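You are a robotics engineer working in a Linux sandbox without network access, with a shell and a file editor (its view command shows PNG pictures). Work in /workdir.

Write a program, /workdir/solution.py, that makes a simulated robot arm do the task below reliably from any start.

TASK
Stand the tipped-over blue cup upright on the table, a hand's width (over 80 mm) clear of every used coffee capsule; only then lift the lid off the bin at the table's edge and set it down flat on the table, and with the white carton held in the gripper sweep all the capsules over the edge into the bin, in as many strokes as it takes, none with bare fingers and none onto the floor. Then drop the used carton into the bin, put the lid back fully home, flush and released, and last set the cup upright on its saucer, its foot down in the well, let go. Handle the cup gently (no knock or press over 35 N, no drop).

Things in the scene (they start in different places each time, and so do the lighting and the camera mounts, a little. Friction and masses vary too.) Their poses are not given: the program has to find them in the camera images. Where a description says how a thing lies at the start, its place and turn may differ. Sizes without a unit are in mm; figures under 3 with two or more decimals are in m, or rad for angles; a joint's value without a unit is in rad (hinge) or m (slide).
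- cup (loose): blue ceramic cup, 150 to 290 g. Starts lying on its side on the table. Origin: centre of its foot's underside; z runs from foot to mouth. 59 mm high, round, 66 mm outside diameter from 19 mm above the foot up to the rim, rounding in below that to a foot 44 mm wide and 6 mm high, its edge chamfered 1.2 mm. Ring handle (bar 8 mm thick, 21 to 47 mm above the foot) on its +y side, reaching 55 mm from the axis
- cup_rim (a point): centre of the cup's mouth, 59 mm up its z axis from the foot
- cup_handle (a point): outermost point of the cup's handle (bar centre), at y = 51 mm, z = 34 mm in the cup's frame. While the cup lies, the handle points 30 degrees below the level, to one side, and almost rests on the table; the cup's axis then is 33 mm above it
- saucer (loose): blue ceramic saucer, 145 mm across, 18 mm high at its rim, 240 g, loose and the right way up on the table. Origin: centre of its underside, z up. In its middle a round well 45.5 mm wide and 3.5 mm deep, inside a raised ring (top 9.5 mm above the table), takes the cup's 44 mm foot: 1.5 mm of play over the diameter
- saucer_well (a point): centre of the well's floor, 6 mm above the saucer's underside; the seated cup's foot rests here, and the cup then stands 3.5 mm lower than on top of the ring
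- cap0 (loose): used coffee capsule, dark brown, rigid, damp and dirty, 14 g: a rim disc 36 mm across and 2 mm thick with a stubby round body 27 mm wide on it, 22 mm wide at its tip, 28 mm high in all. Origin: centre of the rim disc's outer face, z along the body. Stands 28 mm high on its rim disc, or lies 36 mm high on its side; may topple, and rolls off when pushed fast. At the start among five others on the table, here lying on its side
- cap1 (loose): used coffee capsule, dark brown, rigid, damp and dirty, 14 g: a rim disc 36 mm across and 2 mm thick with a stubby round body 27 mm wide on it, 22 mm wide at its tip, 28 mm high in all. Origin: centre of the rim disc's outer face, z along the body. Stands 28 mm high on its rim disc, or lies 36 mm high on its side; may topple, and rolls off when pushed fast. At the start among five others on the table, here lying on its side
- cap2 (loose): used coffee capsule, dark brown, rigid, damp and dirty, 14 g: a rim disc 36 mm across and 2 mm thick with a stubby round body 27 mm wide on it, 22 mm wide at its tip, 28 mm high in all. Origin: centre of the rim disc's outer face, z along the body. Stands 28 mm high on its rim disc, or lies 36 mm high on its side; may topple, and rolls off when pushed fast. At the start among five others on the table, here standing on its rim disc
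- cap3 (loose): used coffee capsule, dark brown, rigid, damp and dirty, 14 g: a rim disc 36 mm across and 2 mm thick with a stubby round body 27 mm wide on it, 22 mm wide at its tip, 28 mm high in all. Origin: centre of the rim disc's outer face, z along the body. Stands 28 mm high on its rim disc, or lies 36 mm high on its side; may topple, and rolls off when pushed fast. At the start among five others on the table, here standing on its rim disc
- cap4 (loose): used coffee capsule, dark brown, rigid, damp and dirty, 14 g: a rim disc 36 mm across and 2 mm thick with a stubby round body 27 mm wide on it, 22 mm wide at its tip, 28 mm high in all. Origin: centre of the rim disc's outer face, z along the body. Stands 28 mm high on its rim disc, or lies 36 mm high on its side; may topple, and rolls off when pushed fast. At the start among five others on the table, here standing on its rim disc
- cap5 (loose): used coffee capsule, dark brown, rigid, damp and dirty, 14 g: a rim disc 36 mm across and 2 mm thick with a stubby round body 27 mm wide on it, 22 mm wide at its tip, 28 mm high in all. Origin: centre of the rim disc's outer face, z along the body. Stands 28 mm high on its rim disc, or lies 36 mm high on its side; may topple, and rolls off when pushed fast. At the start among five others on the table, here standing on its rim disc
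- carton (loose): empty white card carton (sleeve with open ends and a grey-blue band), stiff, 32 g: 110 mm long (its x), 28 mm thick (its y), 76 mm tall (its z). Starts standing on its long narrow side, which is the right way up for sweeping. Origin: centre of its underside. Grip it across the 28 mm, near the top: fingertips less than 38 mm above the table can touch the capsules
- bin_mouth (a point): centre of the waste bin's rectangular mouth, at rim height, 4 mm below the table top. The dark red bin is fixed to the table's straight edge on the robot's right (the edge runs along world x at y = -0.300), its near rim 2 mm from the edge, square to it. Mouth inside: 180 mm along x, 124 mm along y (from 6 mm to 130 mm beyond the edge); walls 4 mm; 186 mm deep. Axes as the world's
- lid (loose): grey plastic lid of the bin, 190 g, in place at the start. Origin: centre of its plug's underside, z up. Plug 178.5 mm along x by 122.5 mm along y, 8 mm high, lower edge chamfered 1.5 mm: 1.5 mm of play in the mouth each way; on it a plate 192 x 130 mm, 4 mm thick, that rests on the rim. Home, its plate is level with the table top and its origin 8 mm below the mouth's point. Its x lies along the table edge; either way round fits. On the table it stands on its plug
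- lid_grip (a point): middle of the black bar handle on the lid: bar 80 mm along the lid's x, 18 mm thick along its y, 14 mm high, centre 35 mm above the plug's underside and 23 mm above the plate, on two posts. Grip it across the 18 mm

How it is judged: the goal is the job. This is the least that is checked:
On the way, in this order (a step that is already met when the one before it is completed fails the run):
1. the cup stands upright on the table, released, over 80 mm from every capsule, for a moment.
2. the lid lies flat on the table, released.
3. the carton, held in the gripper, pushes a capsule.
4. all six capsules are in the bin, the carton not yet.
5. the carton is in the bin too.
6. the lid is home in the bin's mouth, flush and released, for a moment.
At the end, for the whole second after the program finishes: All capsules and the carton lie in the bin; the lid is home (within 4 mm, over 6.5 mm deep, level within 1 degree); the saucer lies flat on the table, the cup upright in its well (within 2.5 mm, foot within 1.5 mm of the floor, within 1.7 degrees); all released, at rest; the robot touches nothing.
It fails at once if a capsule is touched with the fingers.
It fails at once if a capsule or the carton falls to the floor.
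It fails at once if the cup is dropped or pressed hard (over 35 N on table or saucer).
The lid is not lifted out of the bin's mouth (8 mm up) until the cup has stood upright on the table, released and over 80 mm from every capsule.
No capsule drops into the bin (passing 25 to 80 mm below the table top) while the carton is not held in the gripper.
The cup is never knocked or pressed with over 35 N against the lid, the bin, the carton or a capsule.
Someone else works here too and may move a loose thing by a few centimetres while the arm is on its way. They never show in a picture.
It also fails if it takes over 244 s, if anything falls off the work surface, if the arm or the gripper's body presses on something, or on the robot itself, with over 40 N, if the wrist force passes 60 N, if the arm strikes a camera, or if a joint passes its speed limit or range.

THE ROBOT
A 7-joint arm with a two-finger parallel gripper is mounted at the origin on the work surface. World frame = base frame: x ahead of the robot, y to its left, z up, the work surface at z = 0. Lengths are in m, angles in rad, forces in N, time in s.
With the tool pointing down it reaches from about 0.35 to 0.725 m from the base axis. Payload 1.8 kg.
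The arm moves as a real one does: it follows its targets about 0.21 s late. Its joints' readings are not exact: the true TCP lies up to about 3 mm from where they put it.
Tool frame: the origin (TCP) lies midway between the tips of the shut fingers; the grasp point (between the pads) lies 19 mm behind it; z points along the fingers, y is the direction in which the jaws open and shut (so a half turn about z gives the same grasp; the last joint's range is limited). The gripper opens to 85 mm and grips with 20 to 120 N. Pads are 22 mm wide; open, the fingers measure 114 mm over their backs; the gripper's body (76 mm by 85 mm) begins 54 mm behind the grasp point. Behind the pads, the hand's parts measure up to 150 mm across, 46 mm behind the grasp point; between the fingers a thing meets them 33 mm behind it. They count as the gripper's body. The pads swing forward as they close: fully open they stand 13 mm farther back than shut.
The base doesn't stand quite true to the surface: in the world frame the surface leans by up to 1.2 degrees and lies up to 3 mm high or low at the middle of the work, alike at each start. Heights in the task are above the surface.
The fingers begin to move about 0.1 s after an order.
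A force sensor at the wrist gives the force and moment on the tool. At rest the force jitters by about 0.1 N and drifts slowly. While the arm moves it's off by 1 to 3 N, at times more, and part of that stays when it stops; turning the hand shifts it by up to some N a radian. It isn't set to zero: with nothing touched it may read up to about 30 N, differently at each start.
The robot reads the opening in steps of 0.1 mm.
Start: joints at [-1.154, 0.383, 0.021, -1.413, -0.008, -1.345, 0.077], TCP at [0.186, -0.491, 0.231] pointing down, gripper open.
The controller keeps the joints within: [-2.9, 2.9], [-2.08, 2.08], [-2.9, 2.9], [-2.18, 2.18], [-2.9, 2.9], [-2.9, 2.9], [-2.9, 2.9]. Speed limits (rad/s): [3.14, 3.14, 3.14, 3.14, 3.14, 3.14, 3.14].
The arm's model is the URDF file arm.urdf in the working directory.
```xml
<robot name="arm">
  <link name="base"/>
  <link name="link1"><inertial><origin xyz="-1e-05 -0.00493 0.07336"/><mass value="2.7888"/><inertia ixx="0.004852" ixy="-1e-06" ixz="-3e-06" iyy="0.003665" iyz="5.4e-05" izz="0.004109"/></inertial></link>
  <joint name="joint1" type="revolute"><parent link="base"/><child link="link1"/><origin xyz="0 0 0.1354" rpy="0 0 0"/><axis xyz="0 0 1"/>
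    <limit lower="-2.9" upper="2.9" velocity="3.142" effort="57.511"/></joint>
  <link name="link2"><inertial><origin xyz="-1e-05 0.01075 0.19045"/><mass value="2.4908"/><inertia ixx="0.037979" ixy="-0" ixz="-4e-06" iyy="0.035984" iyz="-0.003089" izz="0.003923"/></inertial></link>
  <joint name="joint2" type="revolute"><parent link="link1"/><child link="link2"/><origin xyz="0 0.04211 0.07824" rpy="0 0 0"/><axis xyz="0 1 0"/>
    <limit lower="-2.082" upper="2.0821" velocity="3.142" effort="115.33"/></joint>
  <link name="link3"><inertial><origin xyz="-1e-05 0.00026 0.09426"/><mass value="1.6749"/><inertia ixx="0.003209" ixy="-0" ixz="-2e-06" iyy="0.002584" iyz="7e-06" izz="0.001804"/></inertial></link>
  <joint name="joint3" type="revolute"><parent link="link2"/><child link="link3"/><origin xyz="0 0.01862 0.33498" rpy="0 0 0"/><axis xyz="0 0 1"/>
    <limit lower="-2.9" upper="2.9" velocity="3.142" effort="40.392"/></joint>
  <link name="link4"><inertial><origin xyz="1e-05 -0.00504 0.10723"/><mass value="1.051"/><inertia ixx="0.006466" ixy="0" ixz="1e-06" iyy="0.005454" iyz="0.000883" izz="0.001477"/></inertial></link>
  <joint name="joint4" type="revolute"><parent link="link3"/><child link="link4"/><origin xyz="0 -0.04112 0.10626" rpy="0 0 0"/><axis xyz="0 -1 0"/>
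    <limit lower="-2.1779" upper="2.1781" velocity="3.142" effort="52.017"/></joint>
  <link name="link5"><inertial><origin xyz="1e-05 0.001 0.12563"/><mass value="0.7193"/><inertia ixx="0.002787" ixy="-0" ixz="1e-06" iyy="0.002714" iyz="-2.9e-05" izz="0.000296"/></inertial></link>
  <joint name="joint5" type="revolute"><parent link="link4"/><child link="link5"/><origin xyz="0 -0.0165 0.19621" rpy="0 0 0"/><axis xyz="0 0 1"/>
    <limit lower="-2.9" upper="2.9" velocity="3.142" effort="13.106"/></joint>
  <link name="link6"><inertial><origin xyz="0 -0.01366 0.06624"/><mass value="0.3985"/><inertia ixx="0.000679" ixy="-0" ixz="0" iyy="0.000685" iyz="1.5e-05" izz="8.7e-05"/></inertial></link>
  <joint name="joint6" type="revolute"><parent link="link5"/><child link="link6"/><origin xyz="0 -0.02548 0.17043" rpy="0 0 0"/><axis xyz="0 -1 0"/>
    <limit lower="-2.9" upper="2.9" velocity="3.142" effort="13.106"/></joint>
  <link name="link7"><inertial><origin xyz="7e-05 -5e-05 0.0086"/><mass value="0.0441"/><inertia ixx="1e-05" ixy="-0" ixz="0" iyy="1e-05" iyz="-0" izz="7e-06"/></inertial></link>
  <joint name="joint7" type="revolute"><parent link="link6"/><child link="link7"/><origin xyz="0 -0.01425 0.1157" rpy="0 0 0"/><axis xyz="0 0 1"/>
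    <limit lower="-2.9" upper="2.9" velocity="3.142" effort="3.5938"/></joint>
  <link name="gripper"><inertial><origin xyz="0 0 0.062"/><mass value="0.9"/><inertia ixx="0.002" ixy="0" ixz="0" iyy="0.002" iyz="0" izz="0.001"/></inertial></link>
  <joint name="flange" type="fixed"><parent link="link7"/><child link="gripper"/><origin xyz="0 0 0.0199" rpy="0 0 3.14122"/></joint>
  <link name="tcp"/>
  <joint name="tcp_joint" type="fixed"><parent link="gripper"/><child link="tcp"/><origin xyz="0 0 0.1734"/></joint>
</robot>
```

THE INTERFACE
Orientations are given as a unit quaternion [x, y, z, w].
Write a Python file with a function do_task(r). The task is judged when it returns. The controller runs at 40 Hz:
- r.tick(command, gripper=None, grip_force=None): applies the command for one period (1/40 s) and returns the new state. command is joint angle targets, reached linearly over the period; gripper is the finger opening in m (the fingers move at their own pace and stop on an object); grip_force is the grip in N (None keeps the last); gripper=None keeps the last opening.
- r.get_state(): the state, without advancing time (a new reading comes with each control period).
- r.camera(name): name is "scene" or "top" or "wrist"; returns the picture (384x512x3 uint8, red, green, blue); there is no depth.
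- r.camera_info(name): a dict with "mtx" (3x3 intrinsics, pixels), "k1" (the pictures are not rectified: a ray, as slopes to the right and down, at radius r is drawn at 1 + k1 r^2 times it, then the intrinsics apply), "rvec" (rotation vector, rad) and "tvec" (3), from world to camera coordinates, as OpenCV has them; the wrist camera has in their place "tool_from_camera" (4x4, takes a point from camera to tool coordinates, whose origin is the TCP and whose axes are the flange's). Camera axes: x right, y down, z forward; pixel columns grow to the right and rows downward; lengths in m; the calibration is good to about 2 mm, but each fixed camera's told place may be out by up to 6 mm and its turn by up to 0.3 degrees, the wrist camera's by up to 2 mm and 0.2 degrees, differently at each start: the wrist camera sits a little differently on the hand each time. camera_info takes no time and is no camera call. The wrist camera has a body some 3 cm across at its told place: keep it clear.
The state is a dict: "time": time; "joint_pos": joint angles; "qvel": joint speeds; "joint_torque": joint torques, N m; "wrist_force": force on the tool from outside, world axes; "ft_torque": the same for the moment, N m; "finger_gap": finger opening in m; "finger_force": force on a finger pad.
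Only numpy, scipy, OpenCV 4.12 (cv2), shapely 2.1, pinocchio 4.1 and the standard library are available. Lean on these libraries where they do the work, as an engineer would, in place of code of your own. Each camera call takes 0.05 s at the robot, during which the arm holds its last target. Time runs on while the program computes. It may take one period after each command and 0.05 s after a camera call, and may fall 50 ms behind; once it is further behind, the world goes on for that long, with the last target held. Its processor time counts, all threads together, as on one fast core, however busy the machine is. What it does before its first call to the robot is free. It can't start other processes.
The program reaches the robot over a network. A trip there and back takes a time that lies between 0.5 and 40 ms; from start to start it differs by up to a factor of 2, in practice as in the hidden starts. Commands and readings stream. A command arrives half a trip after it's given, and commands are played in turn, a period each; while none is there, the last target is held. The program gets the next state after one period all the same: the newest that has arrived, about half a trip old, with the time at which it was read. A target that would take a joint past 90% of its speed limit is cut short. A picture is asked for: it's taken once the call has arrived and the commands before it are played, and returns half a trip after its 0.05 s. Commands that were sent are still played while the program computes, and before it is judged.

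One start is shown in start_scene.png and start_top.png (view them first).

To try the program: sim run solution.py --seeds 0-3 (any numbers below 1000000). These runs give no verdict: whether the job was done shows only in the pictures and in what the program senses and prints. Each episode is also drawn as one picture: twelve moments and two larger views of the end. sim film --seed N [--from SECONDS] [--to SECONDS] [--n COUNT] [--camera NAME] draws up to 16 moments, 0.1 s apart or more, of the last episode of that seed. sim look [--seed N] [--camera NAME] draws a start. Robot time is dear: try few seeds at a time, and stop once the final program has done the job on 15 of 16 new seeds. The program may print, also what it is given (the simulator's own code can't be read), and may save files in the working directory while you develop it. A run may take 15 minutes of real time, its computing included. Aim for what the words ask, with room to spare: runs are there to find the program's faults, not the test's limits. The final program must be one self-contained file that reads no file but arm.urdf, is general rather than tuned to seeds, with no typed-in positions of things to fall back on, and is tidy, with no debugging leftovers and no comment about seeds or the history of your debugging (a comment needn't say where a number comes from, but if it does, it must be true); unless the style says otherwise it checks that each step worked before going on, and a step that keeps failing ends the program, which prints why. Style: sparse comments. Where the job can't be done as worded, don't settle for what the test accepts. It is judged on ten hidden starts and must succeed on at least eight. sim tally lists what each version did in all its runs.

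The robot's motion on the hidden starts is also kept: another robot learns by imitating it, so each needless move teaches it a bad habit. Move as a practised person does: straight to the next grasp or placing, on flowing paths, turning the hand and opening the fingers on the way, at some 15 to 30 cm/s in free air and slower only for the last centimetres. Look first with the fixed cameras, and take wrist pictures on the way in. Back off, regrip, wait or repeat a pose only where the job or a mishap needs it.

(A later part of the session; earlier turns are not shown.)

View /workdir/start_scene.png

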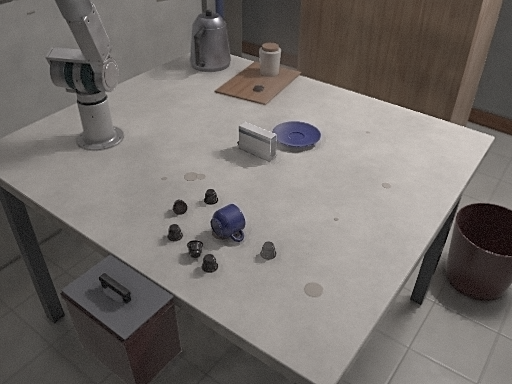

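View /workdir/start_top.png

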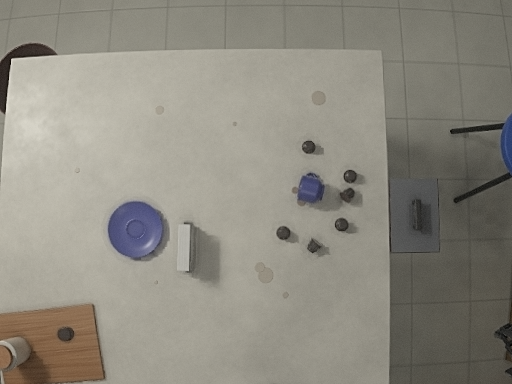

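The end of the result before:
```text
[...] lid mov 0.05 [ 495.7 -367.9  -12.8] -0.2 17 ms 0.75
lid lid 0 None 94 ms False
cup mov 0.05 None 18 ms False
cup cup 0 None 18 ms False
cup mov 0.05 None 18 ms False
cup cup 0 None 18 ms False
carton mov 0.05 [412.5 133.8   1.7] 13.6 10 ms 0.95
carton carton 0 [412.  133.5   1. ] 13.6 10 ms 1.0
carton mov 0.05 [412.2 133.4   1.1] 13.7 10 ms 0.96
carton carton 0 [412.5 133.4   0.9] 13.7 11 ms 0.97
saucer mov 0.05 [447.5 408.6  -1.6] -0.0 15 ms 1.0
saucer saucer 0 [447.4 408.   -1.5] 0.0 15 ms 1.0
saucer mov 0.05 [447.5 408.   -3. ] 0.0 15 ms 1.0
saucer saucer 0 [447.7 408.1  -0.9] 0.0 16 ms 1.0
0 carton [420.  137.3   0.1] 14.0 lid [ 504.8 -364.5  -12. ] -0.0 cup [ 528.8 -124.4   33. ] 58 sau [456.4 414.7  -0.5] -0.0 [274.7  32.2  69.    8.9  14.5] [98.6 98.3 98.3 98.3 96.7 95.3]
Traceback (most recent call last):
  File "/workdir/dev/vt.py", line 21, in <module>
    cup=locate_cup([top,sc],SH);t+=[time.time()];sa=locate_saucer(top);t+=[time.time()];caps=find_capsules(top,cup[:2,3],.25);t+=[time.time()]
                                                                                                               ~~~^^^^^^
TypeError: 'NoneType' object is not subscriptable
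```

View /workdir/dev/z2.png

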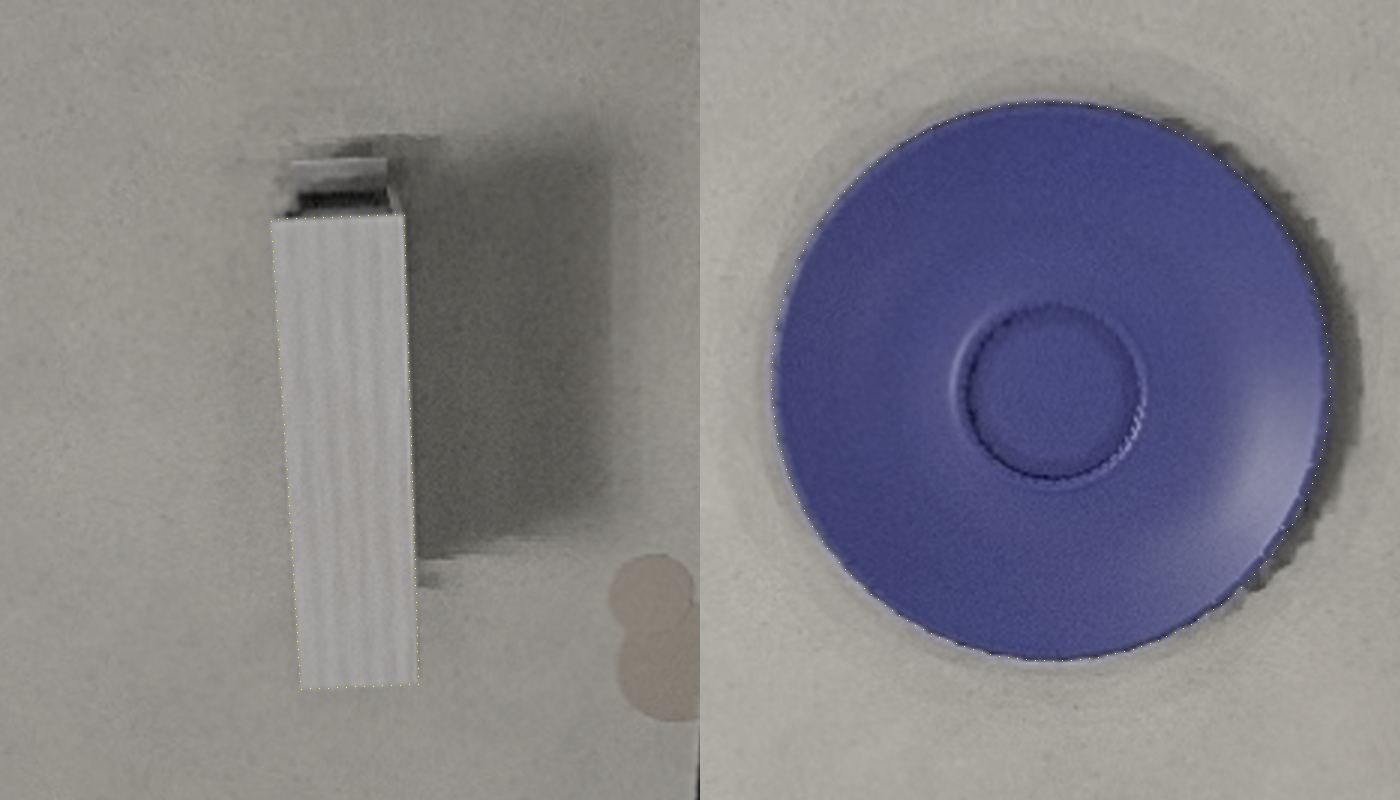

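```bash
cd /workdir; python3 - <<'E'
s=open("dev/p2_vision.py").read()
s=s.replace('''    pose = poses[np.argmax(scores)]
    upright = pose[2, 2] > 0.5
    pose, match = fit_outline(views[0], CUP_PARTS, pose, 0.001, 1e-4 if upright else 0.2, (6, 4, 2.5))
    return pose if match > 0.5 else None
''','''    pose = poses[np.argmax(scores)]
    upright = pose[2, 2] > 0.5
    span = np.sqrt(blob[2].sum()) / 7
    pose, match = fit_outline(views[0], CUP_PARTS, pose, 0.001, 1e-4 if upright else 0.2, (span, span, span / 2, 3, 3))
    return pose if match > 0.45 else None
''').replace("peak > 5","peak > 3.5").replace('''def find_edges(view, part, pose, span):
    """Outline points of a part, their normals, and how far along these (pixels) the picture has the edge."""
''','''def find_edges(view, part, pose, span):
    """Outline points of a part, their normals, and how far along these (pixels) the picture has the edge."""
''')
open("dev/p2_vision.py","w").write(s)
E
cat >> dev/vt2.py <<'E'
p=d["pics"][4];a,R=ident.fk(p["b"]["joint_pos"]);T=np.eye(4);T[:3,:3]=R;T[:3,3]=a;v=L.view(p["im"],TABLE_FROM_BASE@T@HE)
o,m=fit_outline(v,LID_PARTS,flat(.4957,-.368,-.0125));print(fmt(o),m)
cv2.imwrite("dev/z2.png",np.hstack([draw(v,[(x.points,o) for x in LID_PARTS],2),np.pad(cv2.cvtColor(np.clip(v.from_above(v.grey,o@shift(.035,0,.012),200,.0001)*1.6,0,255).astype(np.uint8),8),((0,439),(0,0),(0,0)))]))
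for part in LID_PARTS:
    P,n,e,st=find_edges(v,part,o,4);print(np.c_[apply(inv(o),P)[:,:2]*1000,e,st][::4].T)
E
python3 dev/vt2.py | grep -v "mov 0 \|0.025"; python3 dev/vt.py | cut -d' ' -f12-
```

View /workdir/dev/z2.png

```text
lid lid 0 [ 495.8 -367.8  -12.5] -0.3 92 ms 0.72
lid mov 0.05 [ 495.7 -367.9  -12.8] -0.2 16 ms 0.81
lid lid 0 [ 496.5 -368.9  -10.3] -0.3 94 ms 0.56
cup mov 0.05 [ 526.1 -126.8   32.1] -23.2 22 ms 0.51
cup cup 0 [ 526.6 -128.2   31.7] -23.4 21 ms 0.7
cup mov 0.05 [ 526.5 -128.2   31.4] -23.2 23 ms 0.6
cup cup 0 [ 525.7 -128.5   30.8] -23.3 24 ms 0.66
carton mov 0.05 [412.5 133.8   1.7] 13.6 11 ms 1.0
carton carton 0 [412.  133.5   1. ] 13.6 11 ms 1.0
carton mov 0.05 [412.2 133.4   1.1] 13.7 10 ms 0.96
carton carton 0 [412.5 133.4   0.9] 13.7 11 ms 1.0
saucer mov 0.05 [447.5 408.6  -1.6] -0.0 15 ms 1.0
saucer saucer 0 [447.4 408.   -1.5] 0.0 15 ms 1.0
saucer mov 0.05 [447.5 408.   -3. ] 0.0 13 ms 1.0
saucer saucer 0 [447.7 408.1  -0.9] 0.0 13 ms 1.0
[ 495.4 -368.9  -10. ] -0.4 0.5291065187291802
[[ 96.   82.8  69.5  56.3  43.   29.8  16.5   3.3  -9.9 -23.2 -36.4 -49.7 -62.9 -76.2 -89.4 -96.  -96.  -96.  -96.  -96.  -96.  -96.  -96.  -96.  -91.6 -78.5 -65.4 -52.2 -39.1 -26.  -12.9   0.2
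   13.4  26.5  39.6  52.7  65.8  79.   92.1  96.   96.   96.   96.   96.   96.   96.   96.   96.   96.   96. ]
 [-65.  -65.  -65.  -65.  -65.  -65.  -65.  -65.  -65.  -65.  -65.  -65.  -65.  -65.  -65.  -57.9 -43.7 -29.5 -15.3  -1.2  13.   27.2  41.4  55.6  65.   65.   65.   65.   65.   65.   65.   65.
   65.   65.   65.   65.   65.   65.   65.   57.2  46.1  35.   23.9  12.8   1.7  -9.5 -20.6 -31.7 -42.8 -53.9]
 [ -0.2  -0.2   0.1   0.    0.1   0.2   0.2   0.3   0.4   0.5   0.6   0.5   0.6   0.8   0.8  -2.9  -1.8  -2.5  -2.4  -2.5  -2.8  -2.4  -2.4  -2.2  -0.1  -0.2  -0.    0.1   0.1  -0.1   0.    0.
    0.    0.1  -0.    0.1   0.1  -0.1  -0.1   0.3   0.4   0.4   0.1  -0.   -0.4  -0.4  -0.4  -0.1   0.   -0.1]
 [  1.    1.    1.    1.    1.    1.    1.    1.    1.    1.    1.    1.    1.    1.    1.    1.    0.    1.    1.    1.    1.    1.    1.    1.    1.    1.    1.    1.    1.    1.    1.    1.
    1.    1.    1.    1.    1.    1.    1.    1.    1.    1.    1.    1.    1.    1.    1.    1.    1.    1. ]]
[[ 40.   31.4  22.8  14.2   5.5  -3.1 -11.7 -20.3 -28.9 -37.5 -40.  -40.  -34.9 -26.3 -17.7  -9.1  -0.5   8.1  16.7  25.3  33.9  40.   40.   40. ]
 [ -9.   -9.   -9.   -9.   -9.   -9.   -9.   -9.   -9.   -9.   -3.    5.5   9.    9.    9.    9.    9.    9.    9.    9.    9.    8.8   0.8  -7.1]
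 [ -2.6  -2.3  -2.2  -2.   -2.1  -1.7  -2.   -1.8  -1.5  -3.5  -4.5  -4.5  -0.4  -0.3  -0.2  -0.5   0.1   0.1   0.4   0.4  -0.5  -1.5  -0.6  -1.8]
 [  1.    1.    1.    1.    1.    1.    1.    1.    1.    1.    1.    1.    1.    1.    1.    1.    1.    1.    1.    1.    1.    1.    1.    1. ]]
504.8 -364.5  -12. ] -0.0 cup [ 526.8 -124.1   33. ] 60 sau [456.4 414.7  -0.5] -0.0 [292.9  33.9  83.   11.4  17.8] [98.6 98.4 98.4 98.3 96.6 95.1]
-354.1  -12. ] -0.0 cup [606.7 -28.1  33. ] 107 sau [441.4 349.9  -0.5] 0.0 [199.6  22.3  58.8  11.2  17.1] [99.  98.6 98.4 98.1 98.  97.9 56. ]
 -12. ] -0.0 cup [581.7 -86.   33. ] 63 sau [428.2 305.5  -0.4] -0.0 [191.7  20.9  55.2  10.6  16.7] [99.1 99.  98.7 98.  97.7 96.2 77.1 57.4 56.5]
481.  -365.9  -12. ] -0.0 cup [529.8   3.1  33. ] 35 sau [537.7 373.3  -0.6] -0.0 [183.3  23.   51.6  10.   15.6] [98.  97.9 97.5 97.1 96.7 95.2]
-371.6  -12. ] 0.0 cup [ 579.5 -116.6   33. ] 84 sau [446.3 370.7  -0.5] 0.0 [186.4  20.4  52.9   9.1  17.1] [99.1 98.5 98.4 98.4 97.7 96. ]
-364.4  -12. ] 0.0 cup [545.9   6.8  33. ] 81 sau [486.2 380.3  -0.6] -0.0 [180.7  19.7  47.3   9.4  15.3] [98.8 98.8 98.5 98.2 98.2 96.2 89.5 86.6 71.4]
 -12. ] -0.0 cup [624.4  32.6  33. ] -143 sau [475.5 381.4  -0.5] -0.0 [178.5  20.2  48.    9.5  15.1] [97.7 97.6 97.5 97.3 92.1 89.5]
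-370.9  -12. ] -0.0 cup [565.4 -82.6  33. ] 75 sau [430.6 306.   -0.6] -0.0 [174.9  20.   49.7   9.1  15.1] [99.7 99.  98.9 98.6 98.6 95.  62.9]
 -12. ] 0.0 cup [588.3  41.8  33. ] -141 sau [468.9 331.9  -0.5] -0.0 [179.8  20.5  52.   10.3  17.5] [98.7 98.5 98.3 98.  96.9 94.6]
-364.   -12. ] 0.0 cup [635.8 -18.8  33. ] -150 sau [398.8 288.   -0.6] -0.0 [186.4  22.8  58.1  10.   15. ] [98.9 98.7 98.4 98.2 97.8 93.7 62.8]
```

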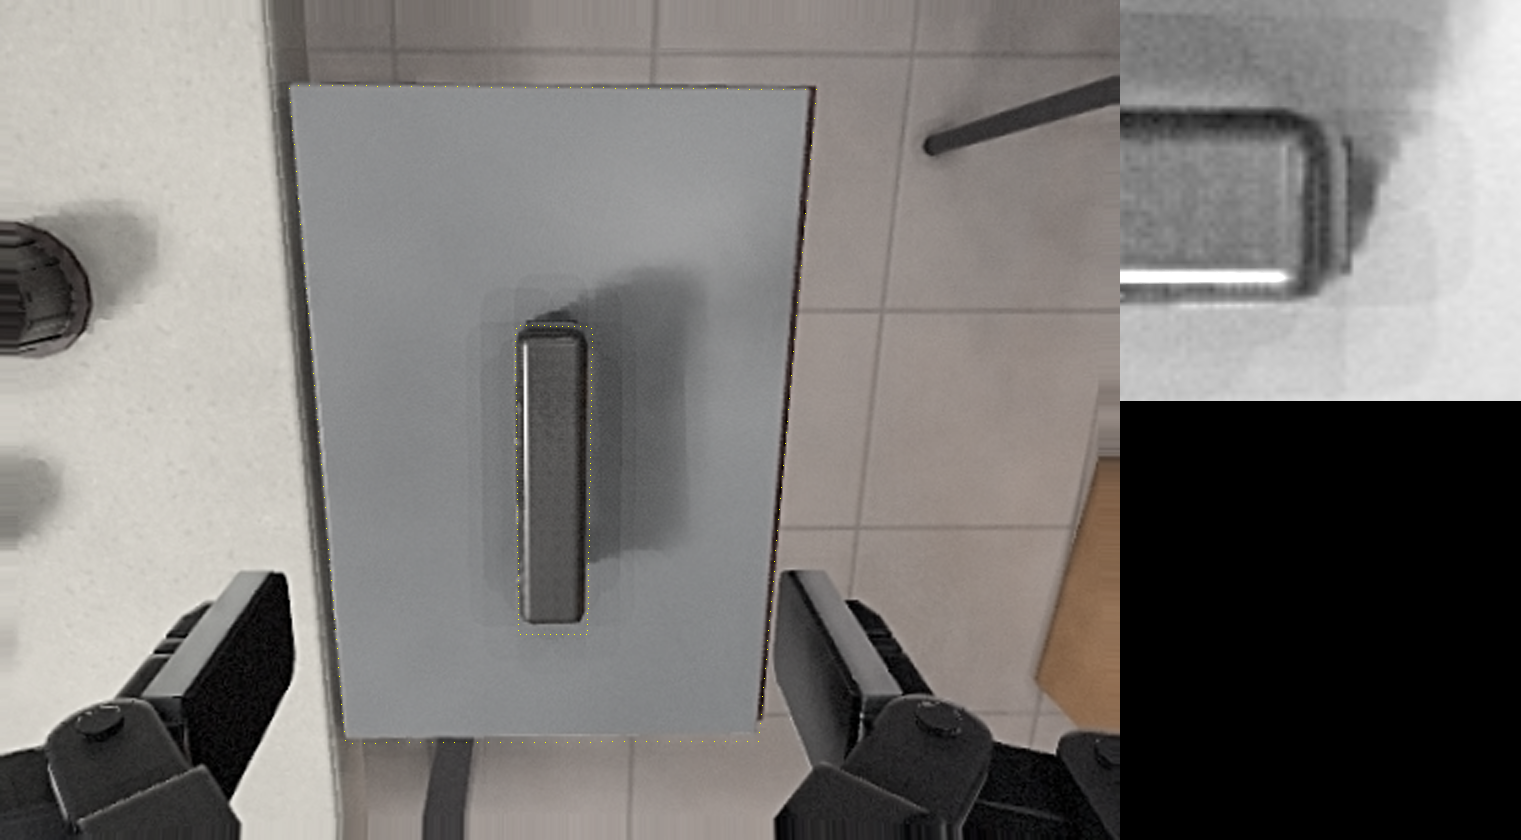

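```bash
cd /workdir; python3 - <<'E'
s=open("dev/p2_vision.py").read()
a=s.index("def cup_overlap");b=s.index("def locate_saucer")
s=s[:a]+'''def match_cup(view, poses):
    """For each pose, how well the cup's silhouette matches the picture nearby, and the offset (m) at which it does."""
    middle = apply(poses[0], UP * CUP_H / 2)
    pixel = view.project(middle)
    size = np.linalg.norm(view.project(middle + 0.001 * np.eye(3)) - pixel) / np.sqrt(2) / 0.001
    zoom, half, play = 1 / (0.002 * size), 32, 8
    crop = np.c_[zoom * np.eye(2), half + play - zoom * pixel]
    patch = cv2.warpAffine(view.glaze, crop, (2 * (half + play) + 1,) * 2, borderMode=cv2.BORDER_REPLICATE)
    scores, offsets = [], []
    for pose in poses:
        drawn = np.zeros((4 * half + 2,) * 2, np.uint8)
        for part in (CUP_BODY[::2], CUP_HANDLE):
            corners = 2 * (zoom * (view.project(apply(pose, part)) - pixel) + half) + 0.5
            cv2.fillConvexPoly(drawn, cv2.convexHull(np.round(corners).astype(np.int32)), 255)
        drawn = cv2.resize(drawn, None, fx=0.5, fy=0.5, interpolation=cv2.INTER_AREA).astype(np.float32)
        _, peak, _, cell = cv2.minMaxLoc(cv2.matchTemplate(patch, drawn, cv2.TM_CCOEFF_NORMED))
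        scores.append(peak)
        offsets.append(view.on_level(pixel + (np.array(cell) - play) / zoom, middle[2]) - middle[:2])
    return np.array(scores), offsets


def locate_cup(views, shapes, place=None):
    """Pick the best of the cup's possible poses (given about the origin) and fit it in the first view."""
    blob = nearest_blob(views[0], CUP_H / 2, place, (0.002, 0.009))
    if blob is None:
        return None
    poses = [shift(*blob[0]) @ shape for shape in shapes]
    matches = [match_cup(view, poses) for view in views]
    best = np.argmax(sum(scores for scores, _ in matches))
    pose = shift(*matches[0][1][best]) @ poses[best]
    upright = pose[2, 2] > 0.5
    span = np.sqrt(blob[2].sum()) / 14
    pose, match = fit_outline(views[0], CUP_PARTS, pose, 0.001, 1e-4 if upright else 0.2, (span, span, 2.5))
    return pose if match > 0.45 else None


'''+s[b:]
s=s.replace('''    @cached_property
    def blue_mask''','''    @cached_property
    def glaze(self):
        """High where the picture is blue or dark: even across the cup, whether lit or shaded."""
        return self.blue - 0.5 * self.grey

    @cached_property
    def blue_mask''').replace('Part(CUP_BODY, "blue", 1)','Part(CUP_BODY, "glaze", 1)').replace("else np.abs(drop)","else np.maximum(drop, -0.25 * drop)").replace("(peak > 3.5)[seen]","(peak > (3.5 if part.sign else 1.5))[seen]")
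s=s.replace("or either (0).","or preferably\n# brighter (0) than what is around it.").replace("np.arange(-span - 1.5, span + 1.6, 0.5)","0.5 * np.arange(-round(2 * span) - 3, round(2 * span) + 4)")
open("dev/p2_vision.py","w").write(s)
E
python3 dev/vt2.py | grep -v "mov 0 \|0.025"; python3 dev/vt.py | cut -d' ' -f12-
```

View /workdir/dev/z.png

```text
lid lid 0 [ 495.8 -367.8  -12.5] -0.3 95 ms 0.6
lid mov 0.05 [ 495.6 -367.9  -12.7] -0.3 76 ms 0.55
lid lid 0 [ 495.5 -368.1  -12.4] -0.3 78 ms 0.75
cup mov 0.05 [ 525.9 -126.5   32.6] -23.3 20 ms 0.5
cup cup 0 [ 526.3 -127.5   32.2] -24.6 21 ms 0.55
cup mov 0.05 [ 526.2 -127.7   31.9] -24.2 20 ms 0.53
cup cup 0 [ 525.9 -128.3   31.6] -23.4 20 ms 0.52
carton mov 0.05 [412.5 133.8   1.7] 13.6 6 ms 1.0
carton carton 0 [412.  133.5   1. ] 13.6 6 ms 1.0
carton mov 0.05 [412.2 133.4   1.1] 13.7 8 ms 0.96
carton carton 0 [412.5 133.4   0.9] 13.7 9 ms 1.0
saucer mov 0.05 [447.5 408.6  -1.6] -0.0 10 ms 1.0
saucer saucer 0 [447.4 408.   -1.5] 0.0 10 ms 1.0
saucer mov 0.05 [447.5 408.   -3. ] 0.0 10 ms 1.0
saucer saucer 0 [447.7 408.1  -0.9] 0.0 10 ms 1.0
[ 495.5 -368.1  -12.4] -0.3 0.7489607234983334
[[ 96.   82.8  69.5  56.3  43.1  29.8  16.6   3.3  -9.9 -23.1 -36.4 -49.6 -62.8 -76.1 -89.3 -96.  -96.  -96.  -96.  -96.  -96.  -96.  -96.  -96.  -91.8 -78.7 -65.6 -52.4 -39.3 -26.2 -13.1   0.
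   13.1  26.3  39.4  52.5  65.6  78.7  91.8  96.   96.   96.   96.   96.   96.   96.   96.   96.   96.   96. ]
 [-65.  -65.  -65.  -65.  -65.  -65.  -65.  -65.  -65.  -65.  -65.  -65.  -65.  -65.  -65.  -58.  -43.8 -29.6 -15.5  -1.3  12.9  27.   41.2  55.4  65.   65.   65.   65.   65.   65.   65.   65.
   65.   65.   65.   65.   65.   65.   65.   57.4  46.3  35.2  24.   12.9   1.8  -9.4 -20.5 -31.6 -42.7 -53.9]
 [ -0.6  -0.5  -0.4  -0.1  -0.1  -0.2  -0.1   0.1   0.1   0.1   0.1   0.1   0.3   0.4   0.1   1.3   3.6   0.3   0.3   0.1  -0.1   0.2   0.1   0.3  -0.   -0.1   0.    0.2   0.3  -0.1  -0.   -0.
   -0.   -0.1  -0.1  -0.1  -0.1  -0.4  -0.3   0.7   0.5   0.8   0.3   0.2  -0.4  -0.3  -0.1   0.    0.1  -0. ]
 [  1.    1.    1.    1.    1.    1.    1.    1.    1.    1.    1.    1.    1.    1.    1.    1.    1.    1.    1.    1.    1.    1.    1.    1.    1.    1.    1.    1.    1.    1.    1.    1.
    1.    1.    1.    1.    1.    1.    1.    1.    1.    1.    1.    1.    1.    1.    1.    1.    1.    1. ]]
[[ 40.   31.4  22.8  14.2   5.6  -3.  -11.7 -20.3 -28.9 -37.5 -40.  -40.  -35.  -26.4 -17.8  -9.2  -0.6   8.   16.6  25.2  33.8  40.   40.   40. ]
 [ -9.   -9.   -9.   -9.   -9.   -9.   -9.   -9.   -9.   -9.   -3.    5.5   9.    9.    9.    9.    9.    9.    9.    9.    9.    8.8   0.9  -7.1]
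 [ -1.4  -0.4  -0.4  -0.1  -0.1  -0.1  -0.3  -0.2  -0.   -1.4  -3.   -3.   -1.6  -1.4  -1.2  -1.9  -1.   -0.9  -0.7  -1.4  -1.9  -3.3  -1.6  -2.5]
 [  1.    1.    1.    1.    1.    1.    1.    1.    1.    1.    1.    1.    1.    1.    1.    1.    1.    1.    1.    1.    1.    1.    1.    1. ]]
505.2 -367.4  -12. ] -0.0 cup [ 533.4 -127.3   33. ] 67 sau [456.4 414.7  -0.5] -0.0 [274.6  29.8 199.9   9.4  16.2] [98.7 98.5 98.4 98.  96.4 95. ]
-358.2  -12. ] -0.0 cup [605.9 -27.6  33. ] 107 sau [441.4 349.9  -0.5] 0.0 [164.9  19.1 175.8   9.2  14.7] [98.9 98.4 98.3 98.2 98.2 98.1 56. ]
 -12.] 0.0 cup [579.5 -85.6  33. ] 62 sau [428.2 305.5  -0.4] -0.0 [190.1  20.1 179.9   7.2  10.4] [99.1 99.  98.6 98.3 97.4 96.5 77.5 57.2 57.1]
480.9 -368.3  -12. ] -0.0 cup [545.7 -10.   33. ] 73 sau [537.7 373.3  -0.6] -0.0 [169.6  19.7 200.6  10.5  16.4] [98.  98.  98.  97.4 96.5 95.4]
-373.7  -12. ] -0.0 cup [ 580.1 -116.2   33. ] 87 sau [446.3 370.7  -0.5] 0.0 [167.1  17.8 187.4   9.3  14.9] [99.1 98.7 98.4 98.2 97.8 95.9]
 -366.6  -12. ] 0.0 cup [553.9  66.   33. ] -98 sau [486.2 380.3  -0.6] -0.0 [169.4  19.9 194.   11.8  15.1] [98.8 98.8 98.3 98.1 97.9 95.8 89.6 87.  71.1 56.7]
 -12. ] -0.0 cup [595.8 -18.   33. ] 83 sau [475.5 381.4  -0.5] -0.0 [166.9  22.7 200.9   9.2  14.4] [97.9 97.4 97.3 96.7 91.9 89.4]
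-371.6  -12. ] 0.0 cup [562.8 -82.2  33. ] 83 sau [430.6 306.   -0.6] -0.0 [166.9  18.3 175.4   8.9  14.5] [99.8 98.9 98.8 98.8 98.8 95.6 62.5]
 -12. ] 0.0 cup [567.2  -9.   33. ] 95 sau [468.9 331.9  -0.5] -0.0 [164.   18.7 183.6   8.8  13.6] [98.6 98.5 98.5 97.9 97.2 94.7]
-365.8  -12. ] 0.0 cup [618.6 -62.7  33. ] 111 sau [398.8 288.   -0.6] -0.0 [160.6  20.1 174.4   9.   14.7] [98.8 98.7 98.5 98.1 97.4 93.5 63. ]
```

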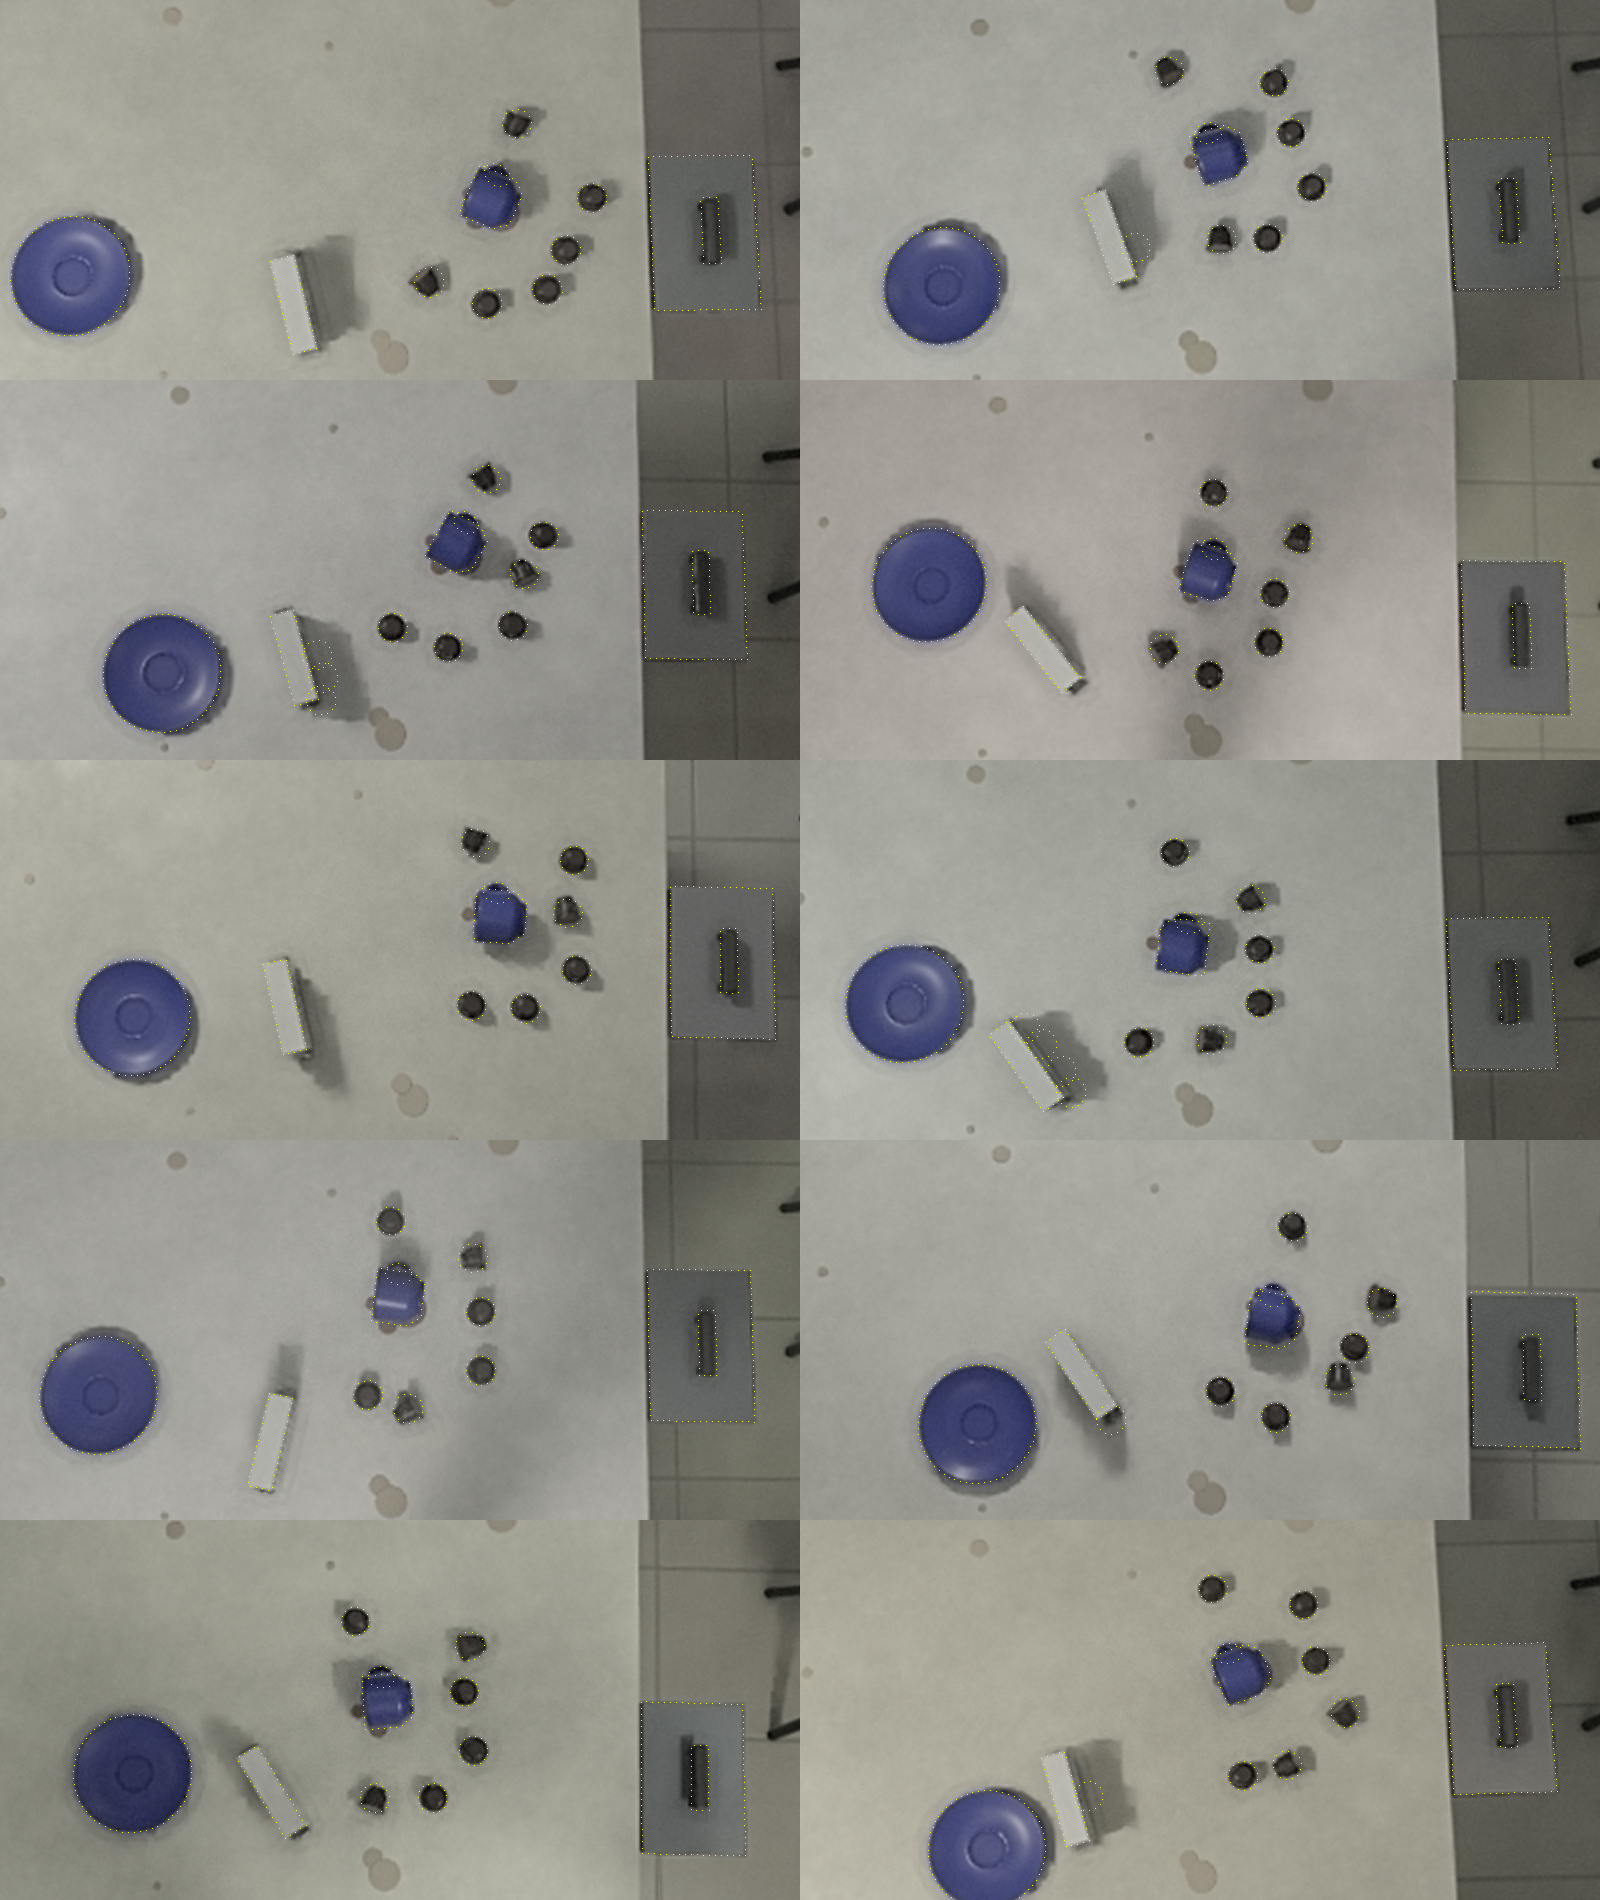

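```bash
cd /workdir; cat > dev/prof.py <<'E'
import sys;sys.path.insert(0,"dev")
from vt import *
import ident
d=pickle.load(open("data/ident.pkl","rb"));L=Lens(d["info"]["wrist"]);HE=d["info"]["wrist"]["tool_from_camera"]
out=[]
for i in (5,8):
    p=d["pics"][i];q=p["b"]["joint_pos"]+(p["a"]["joint_pos"]-p["b"]["joint_pos"])*.05/(p["b"]["time"]-p["a"]["time"])
    a,R=ident.fk(q);T=np.eye(4);T[:3,:3]=R;T[:3,3]=a;v=L.view(p["im"],TABLE_FROM_BASE@T@HE)
    o=locate_cup([v],[lying_cup(0,0,a,-1) for a in np.radians(np.arange(30,110,8))],np.array([.54,-.1]))
    print(fmt(o),fit_outline(v,CUP_PARTS,o,spans=(3,))[1])
    u,w=(v.project(apply(o,UP*.03))*5).astype(int);out.append(np.pad(draw(v,[(CUP_BODY,o),(CUP_HANDLE,o)],5),((400,400),(400,400),(0,0)))[w:w+800,u:u+800])
    P,n,e,st=find_edges(v,CUP_PARTS[0],o,4);print(np.c_[apply(inv(o),P)[:,2]*1000,e][::2].T)
cv2.imwrite("dev/z2.png",np.hstack(out))
E
python3 dev/prof.py
```

View /workdir/dev/z2.png

```text
[ 525.9 -126.5   32.6] -23.3 0.4974150777448588
[[14.  19.1 25.  30.9 36.8 42.7 48.6 54.5 59.  59.  59.  59.  59.  59.  59.  59.  59.  59.  59.  59.  53.4 47.5 41.6 35.8 29.9 24.  18.1 13.3  8.3  3.4 -0.  -0.  -0.  -0.  -0.  -0.   0.   1.7  6.6
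  11.5]
 [-0.6 -0.1 -0.  -0.1 -0.1 -0.2 -0.2 -0.1 -1.5 -0.2 -0.2 -0.2 -0.1  0.   0.   0.1 -0.1 -0.2 -0.3 -1.9 -2.4 -3.2 -3.1 -3.2 -3.2 -3.2 -3.2 -3.5 -4.2 -1.2 -1.1 -0.4 -0.3 -0.3 -0.1 -0.   0.1 -0.3 -2.2
  -1.6]]
Traceback (most recent call last):
  File "/workdir/dev/prof.py", line 10, in <module>
    print(fmt(o),fit_outline(v,CUP_PARTS,o,spans=(3,))[1])
                 ~~~~~~~~~~~^^^^^^^^^^^^^^^^^^^^^^^^^^
  File "<string>", line 250, in fit_outline
  File "<string>", line 250, in <genexpr>
  File "<string>", line 228, in find_edges
  File "<string>", line 70, in apply
TypeError: 'NoneType' object is not subscriptable
```

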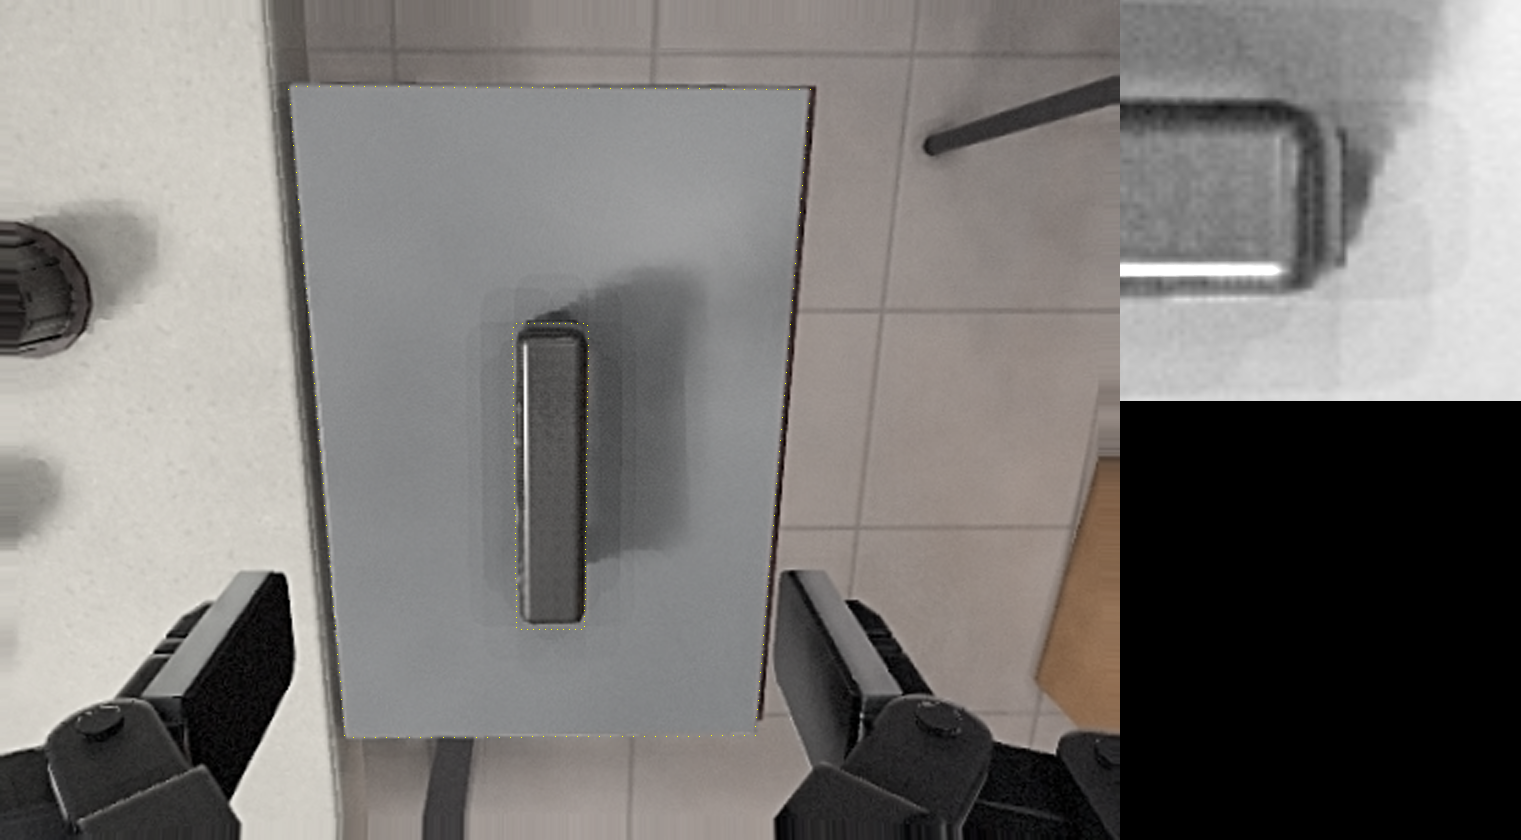

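```bash
cd /workdir; sed -i 's/    o=locate_cup.*/    o=fit_outline(v,CUP_PARTS,lying_cup(.5385,-.1005,np.radians(65),-1),.001,.2,(12,12,12,12))[0]/; s/-i//' dev/prof.py; sed -i 's/q=p\["b"\].*;*/q=p["a"]["joint_pos"]/' dev/prof.py; python3 dev/prof.py
```

View /workdir/dev/z2.png

```text
[ 524.7 -127.7   29.8] -22.3 0.5324952362791802
[[14.  19.2 25.1 31.1 37.1 43.1 49.1 55.1 59.  59.  59.  59.  59.  59.  59.  59.  59.  59.  59.  57.8 51.8 45.9 39.9 34.  28.  22.  16.1 11.5  6.5  1.6 -0.   0.   0.   0.  -0.  -0.  -0.   4.1  9. ]
 [-1.3 -0.8 -0.8 -0.9 -1.  -1.1 -1.  -1.1 -1.8  0.1  0.1  0.2  0.3  0.3  0.4  0.3  0.2  0.  -0.1 -0.2 -0.9 -1.6 -1.5 -1.4 -1.6 -1.6 -1.5 -2.  -3.2 -0.   0.4  0.7  0.7  0.7  0.5  0.4  0.  -2.5 -2.1]]
[ 525.8 -128.8   28.4] -22.9 0.7091950593540836
[[19.  24.1 29.2 34.2 39.3 44.4 49.5 54.5 59.  59.  59.  59.  59.  59.  59.  59.  59.  59.  59.  59.  59.  59.  59.  59.  54.8 49.7 44.5 39.4 34.3 29.2 24.1 19.  15.6 14.  10.   5.3  1.2  0.   0.
   0.   0.   0.   0.   0.   1.2  5.4  9.5 12.8 15.7]
 [-0.4 -0.4 -0.4 -0.5 -0.6 -1.1 -1.3 -1.1 -1.5 -0.8 -0.2  0.   0.2  0.3  0.2  0.4  0.6  0.9  0.8  0.2  0.2  0.  -0.2 -0.8 -1.3 -1.3 -1.1 -1.2 -1.4 -1.5 -0.8 -0.7 -1.  -1.2 -1.4 -2.5  0.6  1.1  0.9
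   1.   0.9  0.9  0.9  0.8  0.4 -1.4 -1.6 -1.2 -0.6]]
```

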